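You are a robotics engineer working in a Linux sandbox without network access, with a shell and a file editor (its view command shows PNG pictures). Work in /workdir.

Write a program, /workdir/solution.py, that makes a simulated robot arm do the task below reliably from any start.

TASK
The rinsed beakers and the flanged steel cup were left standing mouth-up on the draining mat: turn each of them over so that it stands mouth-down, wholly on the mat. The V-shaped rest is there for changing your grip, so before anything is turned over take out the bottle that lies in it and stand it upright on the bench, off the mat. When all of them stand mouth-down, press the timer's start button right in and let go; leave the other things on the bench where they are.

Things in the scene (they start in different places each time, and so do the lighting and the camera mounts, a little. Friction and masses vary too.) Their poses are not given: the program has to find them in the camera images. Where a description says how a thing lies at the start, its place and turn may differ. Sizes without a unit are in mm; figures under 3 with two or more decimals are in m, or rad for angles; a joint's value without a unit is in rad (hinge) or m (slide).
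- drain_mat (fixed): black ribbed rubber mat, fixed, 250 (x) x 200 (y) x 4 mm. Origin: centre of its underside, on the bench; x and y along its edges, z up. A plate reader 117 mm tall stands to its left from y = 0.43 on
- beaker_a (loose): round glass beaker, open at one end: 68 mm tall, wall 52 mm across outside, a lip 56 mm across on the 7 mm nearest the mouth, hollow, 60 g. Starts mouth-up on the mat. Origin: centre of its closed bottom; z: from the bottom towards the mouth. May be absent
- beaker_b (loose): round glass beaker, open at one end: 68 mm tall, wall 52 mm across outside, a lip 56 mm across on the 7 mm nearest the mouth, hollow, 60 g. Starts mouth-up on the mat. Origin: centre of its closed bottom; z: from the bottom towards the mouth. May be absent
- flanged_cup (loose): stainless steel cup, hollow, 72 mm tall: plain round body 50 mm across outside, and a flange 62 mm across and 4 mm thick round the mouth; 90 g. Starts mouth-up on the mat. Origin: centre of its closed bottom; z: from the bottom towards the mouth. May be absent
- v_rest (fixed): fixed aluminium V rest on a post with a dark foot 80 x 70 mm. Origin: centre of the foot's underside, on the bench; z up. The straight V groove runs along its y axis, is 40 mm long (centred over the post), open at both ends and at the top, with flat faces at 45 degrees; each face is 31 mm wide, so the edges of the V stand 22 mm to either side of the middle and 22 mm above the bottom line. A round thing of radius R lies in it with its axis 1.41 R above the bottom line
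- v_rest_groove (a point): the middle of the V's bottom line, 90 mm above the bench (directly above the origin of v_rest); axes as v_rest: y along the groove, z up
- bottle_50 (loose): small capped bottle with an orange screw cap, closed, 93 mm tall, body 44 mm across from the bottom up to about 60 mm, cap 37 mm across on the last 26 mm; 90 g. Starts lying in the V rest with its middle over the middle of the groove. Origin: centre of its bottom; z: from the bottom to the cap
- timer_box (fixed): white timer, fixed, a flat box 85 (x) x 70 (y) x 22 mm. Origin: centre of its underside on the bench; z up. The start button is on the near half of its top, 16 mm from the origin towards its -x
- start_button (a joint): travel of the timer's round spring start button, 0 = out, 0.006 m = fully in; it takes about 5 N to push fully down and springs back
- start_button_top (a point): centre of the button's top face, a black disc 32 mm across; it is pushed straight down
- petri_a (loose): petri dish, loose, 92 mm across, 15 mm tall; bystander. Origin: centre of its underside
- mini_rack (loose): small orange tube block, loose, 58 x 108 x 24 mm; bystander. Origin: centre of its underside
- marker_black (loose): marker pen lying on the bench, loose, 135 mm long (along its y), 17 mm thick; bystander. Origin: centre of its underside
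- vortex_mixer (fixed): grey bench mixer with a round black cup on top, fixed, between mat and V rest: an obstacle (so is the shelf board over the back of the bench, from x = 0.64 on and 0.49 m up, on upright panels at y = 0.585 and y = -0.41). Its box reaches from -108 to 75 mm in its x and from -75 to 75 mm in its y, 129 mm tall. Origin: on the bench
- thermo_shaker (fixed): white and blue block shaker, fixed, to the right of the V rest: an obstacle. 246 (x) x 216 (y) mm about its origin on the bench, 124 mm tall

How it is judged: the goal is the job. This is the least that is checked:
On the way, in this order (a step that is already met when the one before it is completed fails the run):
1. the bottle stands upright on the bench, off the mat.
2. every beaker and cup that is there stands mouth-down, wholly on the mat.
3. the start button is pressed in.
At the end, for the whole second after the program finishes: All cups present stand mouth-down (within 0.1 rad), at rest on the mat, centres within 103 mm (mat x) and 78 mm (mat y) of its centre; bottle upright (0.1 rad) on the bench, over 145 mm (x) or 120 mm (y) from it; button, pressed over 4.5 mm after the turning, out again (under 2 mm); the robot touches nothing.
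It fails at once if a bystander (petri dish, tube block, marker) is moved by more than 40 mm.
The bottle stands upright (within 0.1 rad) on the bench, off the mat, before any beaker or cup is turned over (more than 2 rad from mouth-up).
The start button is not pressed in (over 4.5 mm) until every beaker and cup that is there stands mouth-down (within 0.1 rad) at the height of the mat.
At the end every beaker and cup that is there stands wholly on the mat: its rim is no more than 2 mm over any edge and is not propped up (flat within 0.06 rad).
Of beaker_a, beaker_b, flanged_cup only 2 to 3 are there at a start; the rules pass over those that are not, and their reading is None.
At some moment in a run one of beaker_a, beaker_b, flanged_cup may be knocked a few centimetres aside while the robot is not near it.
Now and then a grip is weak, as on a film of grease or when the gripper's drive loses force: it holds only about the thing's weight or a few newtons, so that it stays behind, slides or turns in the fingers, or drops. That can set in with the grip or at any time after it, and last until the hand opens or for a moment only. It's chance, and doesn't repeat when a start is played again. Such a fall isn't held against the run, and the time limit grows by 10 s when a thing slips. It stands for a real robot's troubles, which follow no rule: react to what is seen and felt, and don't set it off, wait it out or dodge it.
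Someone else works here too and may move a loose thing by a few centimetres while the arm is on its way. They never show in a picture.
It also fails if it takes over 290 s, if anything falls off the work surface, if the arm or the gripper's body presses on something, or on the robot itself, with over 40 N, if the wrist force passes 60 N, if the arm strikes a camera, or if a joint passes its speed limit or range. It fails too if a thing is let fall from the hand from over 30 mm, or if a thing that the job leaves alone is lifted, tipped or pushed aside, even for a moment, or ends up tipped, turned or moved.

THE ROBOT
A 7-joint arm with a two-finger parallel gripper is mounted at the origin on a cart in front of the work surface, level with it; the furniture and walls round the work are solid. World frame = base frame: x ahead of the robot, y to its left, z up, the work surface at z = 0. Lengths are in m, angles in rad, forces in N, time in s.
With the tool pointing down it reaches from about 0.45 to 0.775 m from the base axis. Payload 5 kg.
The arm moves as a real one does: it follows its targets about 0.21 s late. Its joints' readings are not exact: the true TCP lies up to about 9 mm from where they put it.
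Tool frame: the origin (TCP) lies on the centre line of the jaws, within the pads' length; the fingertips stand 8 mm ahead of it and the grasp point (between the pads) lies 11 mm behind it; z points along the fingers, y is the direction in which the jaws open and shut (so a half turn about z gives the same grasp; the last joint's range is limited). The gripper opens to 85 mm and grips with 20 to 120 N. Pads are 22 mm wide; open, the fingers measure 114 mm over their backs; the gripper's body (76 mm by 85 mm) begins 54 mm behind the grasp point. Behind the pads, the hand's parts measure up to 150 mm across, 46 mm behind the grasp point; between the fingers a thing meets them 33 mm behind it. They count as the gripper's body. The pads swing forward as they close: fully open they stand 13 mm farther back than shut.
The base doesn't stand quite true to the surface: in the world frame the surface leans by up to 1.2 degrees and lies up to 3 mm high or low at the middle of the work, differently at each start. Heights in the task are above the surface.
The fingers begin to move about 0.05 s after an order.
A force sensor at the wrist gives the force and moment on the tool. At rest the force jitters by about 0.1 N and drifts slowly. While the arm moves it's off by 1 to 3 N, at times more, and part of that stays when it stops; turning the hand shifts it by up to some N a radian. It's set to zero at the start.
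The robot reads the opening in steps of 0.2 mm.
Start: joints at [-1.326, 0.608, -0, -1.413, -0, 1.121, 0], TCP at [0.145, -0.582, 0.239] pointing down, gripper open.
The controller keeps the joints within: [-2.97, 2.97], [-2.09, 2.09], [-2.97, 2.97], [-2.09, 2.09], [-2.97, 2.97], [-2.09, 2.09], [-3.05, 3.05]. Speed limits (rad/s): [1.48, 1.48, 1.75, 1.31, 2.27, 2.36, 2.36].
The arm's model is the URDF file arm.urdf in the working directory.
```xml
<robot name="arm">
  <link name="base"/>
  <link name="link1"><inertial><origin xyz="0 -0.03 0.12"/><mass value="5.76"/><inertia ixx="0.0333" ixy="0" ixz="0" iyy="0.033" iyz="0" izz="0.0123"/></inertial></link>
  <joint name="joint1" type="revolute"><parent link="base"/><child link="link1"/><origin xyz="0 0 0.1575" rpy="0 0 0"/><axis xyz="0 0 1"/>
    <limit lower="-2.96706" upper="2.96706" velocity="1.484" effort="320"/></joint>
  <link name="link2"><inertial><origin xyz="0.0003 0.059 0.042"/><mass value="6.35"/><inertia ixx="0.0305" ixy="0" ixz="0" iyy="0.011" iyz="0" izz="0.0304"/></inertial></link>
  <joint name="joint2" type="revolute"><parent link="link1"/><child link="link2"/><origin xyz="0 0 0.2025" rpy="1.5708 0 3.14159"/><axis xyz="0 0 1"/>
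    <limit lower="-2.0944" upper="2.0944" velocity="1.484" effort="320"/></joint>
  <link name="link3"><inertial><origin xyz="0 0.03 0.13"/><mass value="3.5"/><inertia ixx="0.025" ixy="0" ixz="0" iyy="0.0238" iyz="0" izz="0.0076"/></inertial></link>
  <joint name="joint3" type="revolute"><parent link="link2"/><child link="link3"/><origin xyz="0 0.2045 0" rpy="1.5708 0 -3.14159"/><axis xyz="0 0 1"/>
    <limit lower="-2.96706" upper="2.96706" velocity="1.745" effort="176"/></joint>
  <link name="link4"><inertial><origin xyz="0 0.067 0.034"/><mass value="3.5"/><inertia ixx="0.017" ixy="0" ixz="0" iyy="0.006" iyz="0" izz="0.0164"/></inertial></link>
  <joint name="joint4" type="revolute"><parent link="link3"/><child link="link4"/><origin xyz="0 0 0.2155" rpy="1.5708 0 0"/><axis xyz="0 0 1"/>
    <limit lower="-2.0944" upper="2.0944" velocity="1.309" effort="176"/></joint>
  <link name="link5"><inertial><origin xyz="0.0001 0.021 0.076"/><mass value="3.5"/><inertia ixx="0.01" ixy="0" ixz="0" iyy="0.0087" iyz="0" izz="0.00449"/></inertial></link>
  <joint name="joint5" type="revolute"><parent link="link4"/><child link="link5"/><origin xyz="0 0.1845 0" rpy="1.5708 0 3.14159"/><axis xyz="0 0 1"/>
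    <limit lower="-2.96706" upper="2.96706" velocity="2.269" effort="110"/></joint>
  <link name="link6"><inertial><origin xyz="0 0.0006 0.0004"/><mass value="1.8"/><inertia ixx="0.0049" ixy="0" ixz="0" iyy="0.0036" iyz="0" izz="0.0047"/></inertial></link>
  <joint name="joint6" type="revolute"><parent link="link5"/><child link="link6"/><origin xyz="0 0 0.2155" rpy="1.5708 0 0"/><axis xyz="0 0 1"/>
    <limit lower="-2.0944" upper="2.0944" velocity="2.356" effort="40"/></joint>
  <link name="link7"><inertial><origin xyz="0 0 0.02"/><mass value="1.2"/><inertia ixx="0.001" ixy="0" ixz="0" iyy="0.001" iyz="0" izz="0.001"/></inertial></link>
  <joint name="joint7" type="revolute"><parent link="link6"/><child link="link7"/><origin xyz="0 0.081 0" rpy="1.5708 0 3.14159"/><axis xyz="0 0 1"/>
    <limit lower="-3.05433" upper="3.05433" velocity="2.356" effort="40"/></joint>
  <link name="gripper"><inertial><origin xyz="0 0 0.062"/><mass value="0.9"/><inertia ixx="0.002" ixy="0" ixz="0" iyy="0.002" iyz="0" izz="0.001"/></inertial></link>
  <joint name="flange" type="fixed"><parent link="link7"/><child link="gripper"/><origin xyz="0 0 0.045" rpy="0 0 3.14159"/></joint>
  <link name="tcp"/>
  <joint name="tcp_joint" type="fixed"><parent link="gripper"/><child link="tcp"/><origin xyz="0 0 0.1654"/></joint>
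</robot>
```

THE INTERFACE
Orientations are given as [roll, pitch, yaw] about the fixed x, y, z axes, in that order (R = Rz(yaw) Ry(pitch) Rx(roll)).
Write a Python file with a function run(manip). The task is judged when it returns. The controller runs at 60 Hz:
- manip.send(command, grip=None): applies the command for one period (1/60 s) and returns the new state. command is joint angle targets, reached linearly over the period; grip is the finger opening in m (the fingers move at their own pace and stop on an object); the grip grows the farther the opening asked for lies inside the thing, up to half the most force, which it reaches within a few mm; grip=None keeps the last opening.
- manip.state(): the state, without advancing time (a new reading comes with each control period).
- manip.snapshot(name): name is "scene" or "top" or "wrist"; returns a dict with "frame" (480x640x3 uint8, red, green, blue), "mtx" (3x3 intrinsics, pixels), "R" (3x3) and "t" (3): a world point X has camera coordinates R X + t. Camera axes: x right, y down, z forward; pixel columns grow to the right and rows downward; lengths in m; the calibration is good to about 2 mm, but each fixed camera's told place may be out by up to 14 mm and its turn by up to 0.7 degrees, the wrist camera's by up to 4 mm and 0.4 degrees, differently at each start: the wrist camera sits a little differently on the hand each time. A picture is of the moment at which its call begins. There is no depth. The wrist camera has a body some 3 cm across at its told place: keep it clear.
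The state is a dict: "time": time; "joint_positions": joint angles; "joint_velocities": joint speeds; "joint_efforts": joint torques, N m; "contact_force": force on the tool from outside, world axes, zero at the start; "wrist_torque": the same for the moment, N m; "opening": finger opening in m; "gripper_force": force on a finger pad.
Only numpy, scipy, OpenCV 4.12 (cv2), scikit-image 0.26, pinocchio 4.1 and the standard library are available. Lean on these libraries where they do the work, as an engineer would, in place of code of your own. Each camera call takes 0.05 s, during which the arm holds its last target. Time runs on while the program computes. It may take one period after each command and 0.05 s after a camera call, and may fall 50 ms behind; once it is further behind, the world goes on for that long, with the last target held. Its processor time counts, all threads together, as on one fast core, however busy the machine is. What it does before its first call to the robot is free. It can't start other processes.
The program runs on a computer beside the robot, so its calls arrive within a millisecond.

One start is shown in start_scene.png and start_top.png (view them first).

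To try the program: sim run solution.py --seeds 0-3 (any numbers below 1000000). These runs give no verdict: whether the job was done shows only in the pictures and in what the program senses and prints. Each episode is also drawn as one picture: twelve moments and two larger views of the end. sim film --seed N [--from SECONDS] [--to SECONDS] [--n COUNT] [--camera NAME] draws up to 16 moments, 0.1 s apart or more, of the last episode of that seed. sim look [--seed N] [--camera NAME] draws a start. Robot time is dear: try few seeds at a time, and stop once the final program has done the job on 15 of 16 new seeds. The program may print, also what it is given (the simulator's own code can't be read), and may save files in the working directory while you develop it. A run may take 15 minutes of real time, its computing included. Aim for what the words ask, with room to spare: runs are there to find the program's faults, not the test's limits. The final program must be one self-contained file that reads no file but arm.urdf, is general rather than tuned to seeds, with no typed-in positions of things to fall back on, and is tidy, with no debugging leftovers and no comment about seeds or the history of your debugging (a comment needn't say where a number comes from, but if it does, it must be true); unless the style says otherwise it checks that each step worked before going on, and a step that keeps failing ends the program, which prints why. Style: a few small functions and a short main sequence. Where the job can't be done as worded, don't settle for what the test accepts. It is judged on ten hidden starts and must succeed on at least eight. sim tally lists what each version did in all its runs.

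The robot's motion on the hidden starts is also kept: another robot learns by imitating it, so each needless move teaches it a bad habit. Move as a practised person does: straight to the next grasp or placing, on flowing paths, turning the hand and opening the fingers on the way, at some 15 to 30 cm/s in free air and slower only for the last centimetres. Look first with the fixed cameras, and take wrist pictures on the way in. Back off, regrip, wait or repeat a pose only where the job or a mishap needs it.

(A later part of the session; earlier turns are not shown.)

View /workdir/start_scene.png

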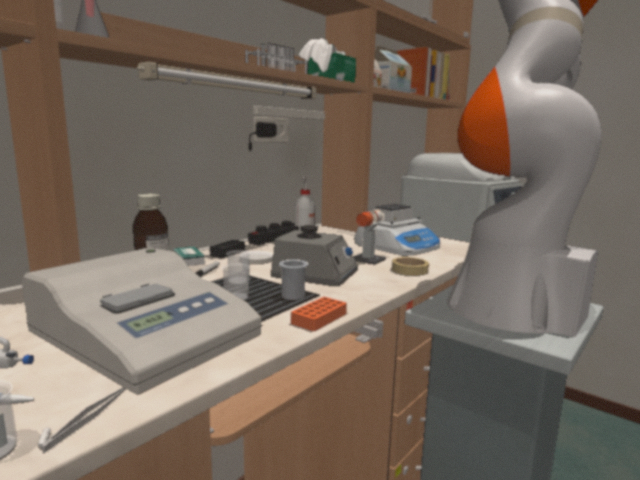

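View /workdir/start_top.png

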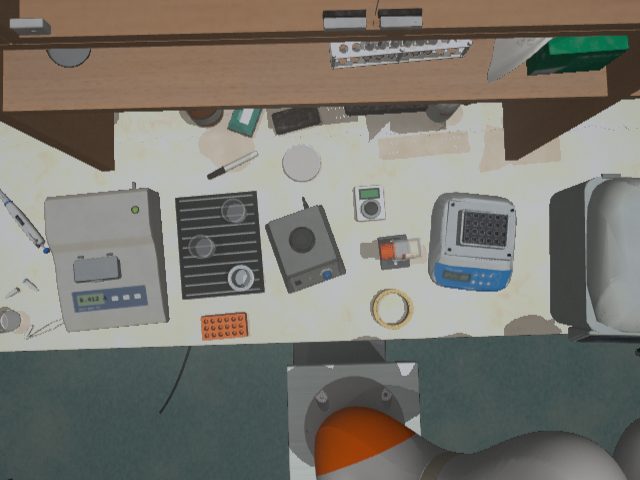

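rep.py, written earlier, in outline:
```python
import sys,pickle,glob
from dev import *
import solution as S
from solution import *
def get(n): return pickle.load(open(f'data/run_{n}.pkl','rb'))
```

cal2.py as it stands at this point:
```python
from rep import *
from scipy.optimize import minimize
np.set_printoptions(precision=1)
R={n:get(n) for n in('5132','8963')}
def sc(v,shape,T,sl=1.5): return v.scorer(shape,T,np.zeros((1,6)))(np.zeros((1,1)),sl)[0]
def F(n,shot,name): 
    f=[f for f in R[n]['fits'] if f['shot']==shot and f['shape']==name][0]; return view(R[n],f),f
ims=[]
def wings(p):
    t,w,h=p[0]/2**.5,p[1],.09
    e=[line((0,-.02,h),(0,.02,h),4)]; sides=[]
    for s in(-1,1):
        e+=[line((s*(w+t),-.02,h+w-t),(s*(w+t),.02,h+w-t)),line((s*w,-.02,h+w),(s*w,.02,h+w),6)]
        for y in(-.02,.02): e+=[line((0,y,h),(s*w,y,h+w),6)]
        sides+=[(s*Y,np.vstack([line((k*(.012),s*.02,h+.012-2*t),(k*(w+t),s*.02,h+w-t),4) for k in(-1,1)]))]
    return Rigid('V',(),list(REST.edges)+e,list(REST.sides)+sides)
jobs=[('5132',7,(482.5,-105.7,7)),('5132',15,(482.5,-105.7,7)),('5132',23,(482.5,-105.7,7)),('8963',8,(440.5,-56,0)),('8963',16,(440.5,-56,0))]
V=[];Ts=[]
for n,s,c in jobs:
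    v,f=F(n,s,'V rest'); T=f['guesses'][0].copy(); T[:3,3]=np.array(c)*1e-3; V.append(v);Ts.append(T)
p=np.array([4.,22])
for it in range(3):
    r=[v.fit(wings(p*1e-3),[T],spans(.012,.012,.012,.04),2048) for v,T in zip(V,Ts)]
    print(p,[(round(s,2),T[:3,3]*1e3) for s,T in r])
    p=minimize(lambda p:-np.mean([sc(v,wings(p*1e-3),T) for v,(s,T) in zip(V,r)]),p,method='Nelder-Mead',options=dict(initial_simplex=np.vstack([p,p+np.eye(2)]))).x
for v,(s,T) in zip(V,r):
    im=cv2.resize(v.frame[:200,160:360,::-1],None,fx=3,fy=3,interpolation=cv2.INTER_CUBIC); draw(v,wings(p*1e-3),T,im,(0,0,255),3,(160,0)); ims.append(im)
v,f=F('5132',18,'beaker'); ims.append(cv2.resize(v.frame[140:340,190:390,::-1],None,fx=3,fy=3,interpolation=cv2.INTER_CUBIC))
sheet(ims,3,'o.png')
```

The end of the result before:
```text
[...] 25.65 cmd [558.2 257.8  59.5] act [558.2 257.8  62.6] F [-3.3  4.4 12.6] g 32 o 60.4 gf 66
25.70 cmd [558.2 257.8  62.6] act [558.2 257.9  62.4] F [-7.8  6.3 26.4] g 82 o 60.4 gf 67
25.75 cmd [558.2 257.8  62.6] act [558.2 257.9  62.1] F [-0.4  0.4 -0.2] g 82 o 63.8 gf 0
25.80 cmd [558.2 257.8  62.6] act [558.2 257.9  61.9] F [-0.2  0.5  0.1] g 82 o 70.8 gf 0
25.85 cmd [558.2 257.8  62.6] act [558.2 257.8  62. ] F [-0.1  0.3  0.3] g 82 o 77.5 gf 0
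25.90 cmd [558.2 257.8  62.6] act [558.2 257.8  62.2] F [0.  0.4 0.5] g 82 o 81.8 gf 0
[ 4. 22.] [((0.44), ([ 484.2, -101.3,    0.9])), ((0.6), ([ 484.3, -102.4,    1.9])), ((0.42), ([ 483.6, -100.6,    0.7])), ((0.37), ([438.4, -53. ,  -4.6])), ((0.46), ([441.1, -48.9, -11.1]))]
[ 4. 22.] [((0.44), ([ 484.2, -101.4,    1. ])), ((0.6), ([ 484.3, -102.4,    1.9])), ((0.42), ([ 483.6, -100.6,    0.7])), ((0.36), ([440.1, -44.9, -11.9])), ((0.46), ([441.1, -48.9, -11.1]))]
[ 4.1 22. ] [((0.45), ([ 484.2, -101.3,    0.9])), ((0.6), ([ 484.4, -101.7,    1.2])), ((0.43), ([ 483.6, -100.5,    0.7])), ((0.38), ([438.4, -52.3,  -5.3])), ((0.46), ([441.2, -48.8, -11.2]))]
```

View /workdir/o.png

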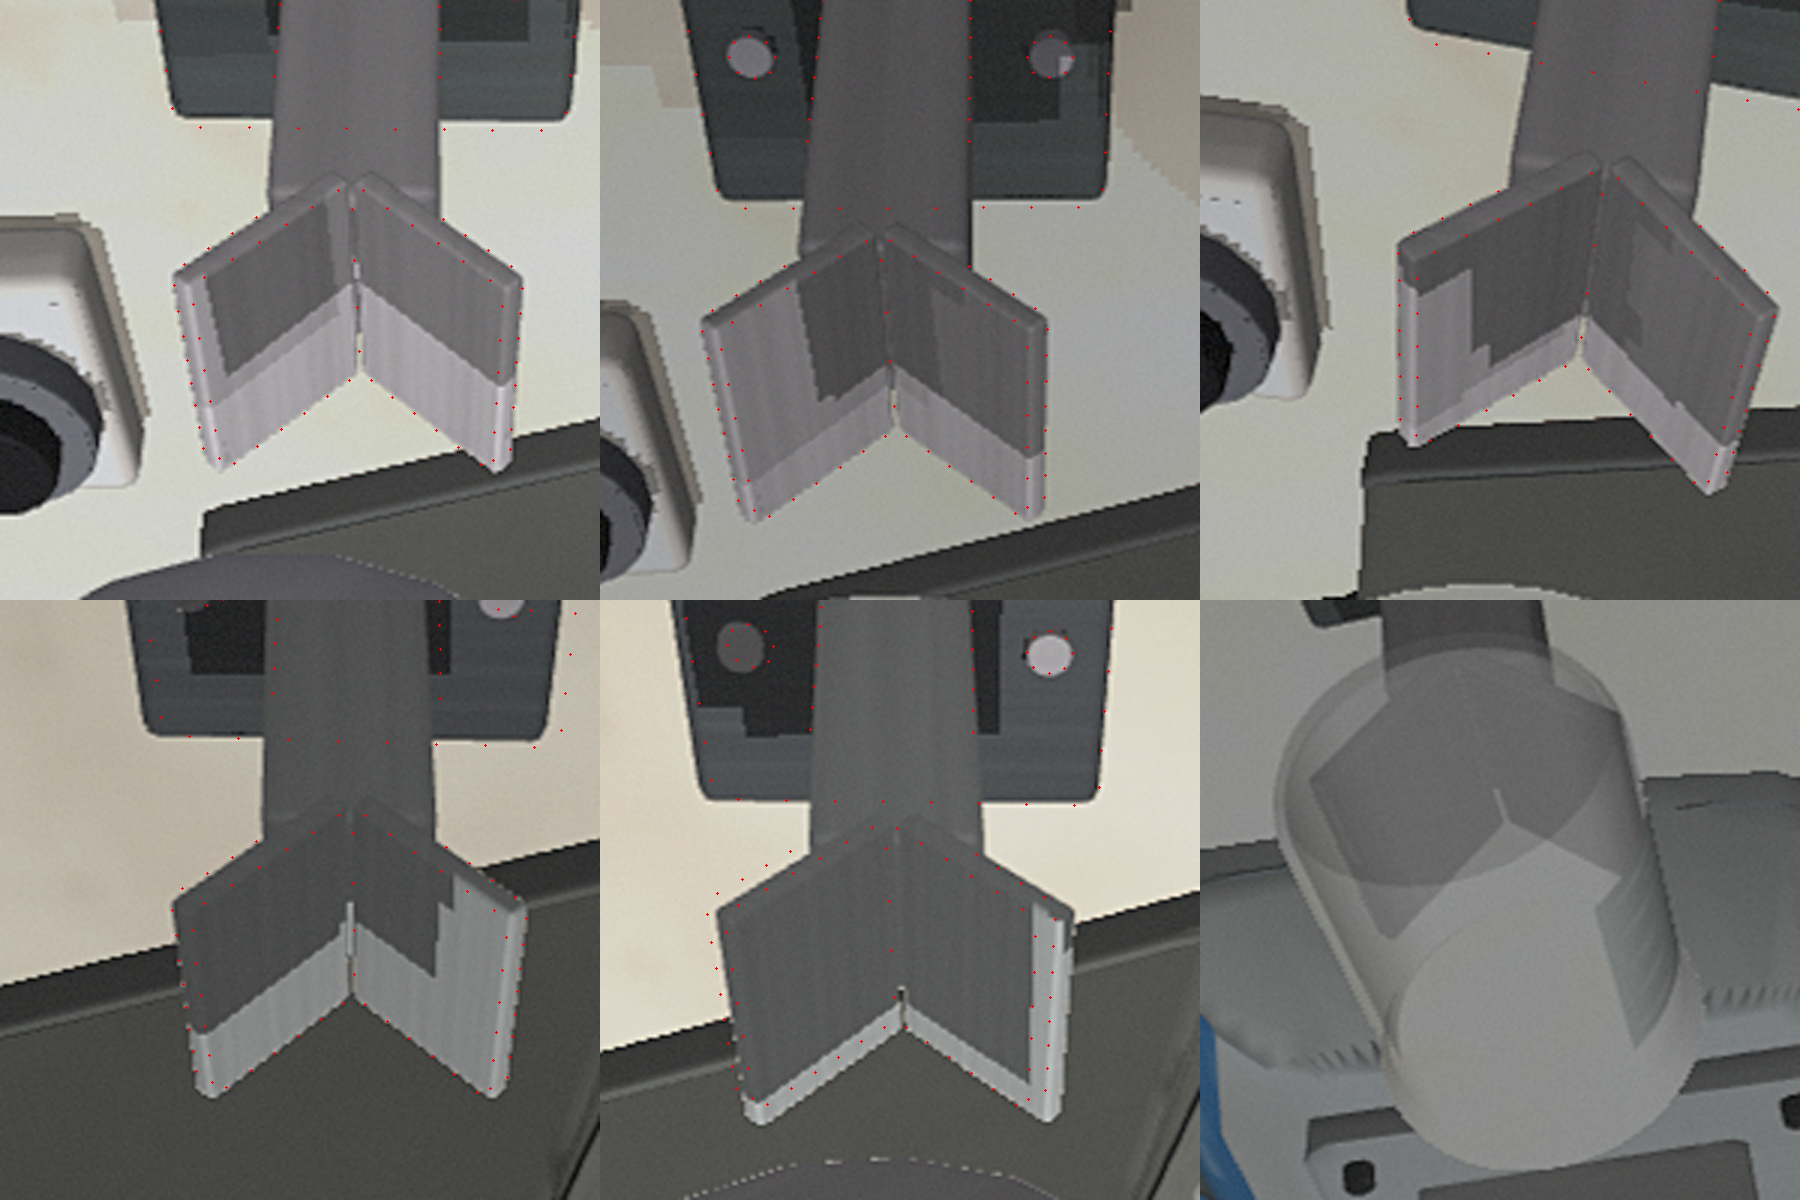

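```bash
cd /workdir; cat > cal2.py <<'E'
from rep import *
from scipy.optimize import minimize
np.set_printoptions(precision=1)
R={n:get(n) for n in('5132','8963')}
def sc(v,shape,T,sl=1.5): return v.scorer(shape,T,np.zeros((1,6)))(np.zeros((1,1)),sl)[0]
def F(n,shot,name): 
    f=[f for f in R[n]['fits'] if f['shot']==shot and f['shape']==name][0]; return view(R[n],f),f
ims=[]
def wings(p):
    a,zf,zn,post=p; h=.09
    e=[line((s*a,-.018,h+.019),(s*a,.018,h+.019),12) for s in(-1,1)]
    sides=[(s*Y,np.vstack([x for k in(-1,1) for x in(line((k*.002,-s*.02,h+zf+.002),(k*.021,-s*.02,h+zf+.021),12),line((k*.014,s*.02,h+.014-zn),(k*.023,s*.02,h+.023-zn),6),line((k*post,s*.013,.055),(k*post,s*.013,.08),6))])) for s in(-1,1)]
    return Rigid('V',(),e,sides)
if __name__=='__main__':
  jobs=[('5132',7,(482.5,-105.7,5.6)),('5132',15,(482.5,-105.7,5.6)),('5132',23,(482.5,-105.7,5.6)),('8963',8,(437.5,-56,-1.5)),('8963',16,(437.5,-56,-1.5))]
  V=[];Ts=[]
  for n,s,c in jobs:
    v,f=F(n,s,'V rest'); T=f['guesses'][0].copy(); T[:3,3]=np.array(c)*1e-3; V.append(v);Ts.append(T)
  p=np.array([25.,0,5.7,13.3])
  for it in range(5):
    r=[v.fit(wings(p*1e-3),[T],spans(.008,.008,0,.04),2048) for v,T in zip(V,Ts)]
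    print(p,[(round(s,2),T[:3,3]*1e3) for s,T in r])
    p=minimize(lambda p:-np.mean([sc(v,wings(p*1e-3),T) for v,(s,T) in zip(V,r)]),p,method='Nelder-Mead',options=dict(initial_simplex=np.vstack([p,p+np.eye(4)]))).x
  for k in range(3):
    r=[v.fit(wings(p*1e-3),[moved(T,np.random.uniform(-.004,.004,3))],spans(.01,.01,.01),2048) for v,T in zip(V,Ts)];print([(round(s,2),T[:3,3]*1e3) for s,T in r])
  for v,(s,T) in zip(V,r):
    im=cv2.resize(v.frame[:200,160:360,::-1],None,fx=3,fy=3,interpolation=cv2.INTER_CUBIC); draw(v,wings(p*1e-3),T,im,(0,0,255),3,(160,0)); ims.append(im)
  sheet(ims,3,'o.png')
  ims=[]
  for n,k in(('8963',17),('5132',18),('5132',25)):
    fr=R[n]['shots'][k][2]['frame']
    for sg,lo,hi in((1,12,24),(1.3,6,12),(1.6,4,9)):
        sm=cv2.GaussianBlur(fr.astype(np.float32),(0,0),sg)*8; dx,dy=(cv2.Sobel(sm,cv2.CV_32F,*o).astype(np.int16) for o in((1,0),(0,1)))
        ims.append(cv2.Canny(dx,dy,lo*8,hi*8,L2gradient=True))
  sheet(ims,3,'o2.png')
E
OMP_NUM_THREADS=1 python cal2.py | sed 's/np.float64//g;s/array//g'
```

View /workdir/o2.png

```text
[25.   0.   5.7 13.3] [((0.68), ([ 483.3, -106.5,    5.6])), ((0.71), ([ 483.4, -106.1,    5.6])), ((0.67), ([ 483.1, -106.5,    5.6])), ((0.71), ([438.9, -56.4,  -1.5])), ((0.7), ([439.2, -55.9,  -1.5]))]
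[24.2 -0.2  3.7 13.2] [((0.81), ([ 483.4, -106.5,    5.6])), ((0.84), ([ 483.4, -106.1,    5.6])), ((0.78), ([ 483.2, -106.6,    5.6])), ((0.72), ([438.9, -56.2,  -1.5])), ((0.73), ([438.9, -56. ,  -1.5]))]
[24.6 -0.2  3.7 13.2] [((0.84), ([ 483.6, -106.5,    5.6])), ((0.84), ([ 483.8, -106.1,    5.6])), ((0.83), ([ 483.3, -106.6,    5.6])), ((0.74), ([438.8, -56.3,  -1.5])), ((0.72), ([438.8, -56. ,  -1.5]))]
[24.5 -0.1  3.8 12.8] [((0.88), ([ 483.6, -106.5,    5.6])), ((0.88), ([ 483.8, -106.1,    5.6])), ((0.87), ([ 483.4, -106.6,    5.6])), ((0.74), ([438.4, -56.4,  -1.5])), ((0.74), ([438.8, -56. ,  -1.5]))]
[24.5 -0.1  3.8 12.8] [((0.88), ([ 483.6, -106.5,    5.6])), ((0.88), ([ 483.8, -106.1,    5.6])), ((0.87), ([ 483.4, -106.6,    5.6])), ((0.74), ([438.4, -56.4,  -1.5])), ((0.74), ([438.7, -56. ,  -1.5]))]
[((0.86), ([ 483.7, -105.8,    4.8])), ((0.88), ([ 483.9, -105.7,    5.3])), ((0.86), ([ 483.5, -106.6,    5.6])), ((0.74), ([438.4, -56.2,  -1.6])), ((0.74), ([438.7, -56. ,  -1.5]))]
[((0.85), ([ 483.7, -106.3,    5.4])), ((0.88), ([ 483.9, -105.7,    5.2])), ((0.86), ([ 483.5, -106.5,    5.5])), ((0.74), ([438.4, -56.2,  -1.7])), ((0.73), ([438.6, -55.9,  -1.7]))]
[((0.85), ([ 483.7, -106.2,    5.4])), ((0.88), ([ 483.9, -105.8,    5.3])), ((0.86), ([ 483.5, -106.6,    5.5])), ((0.74), ([438.4, -56.2,  -1.7])), ((0.74), ([438.7, -56. ,  -1.5]))]
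```

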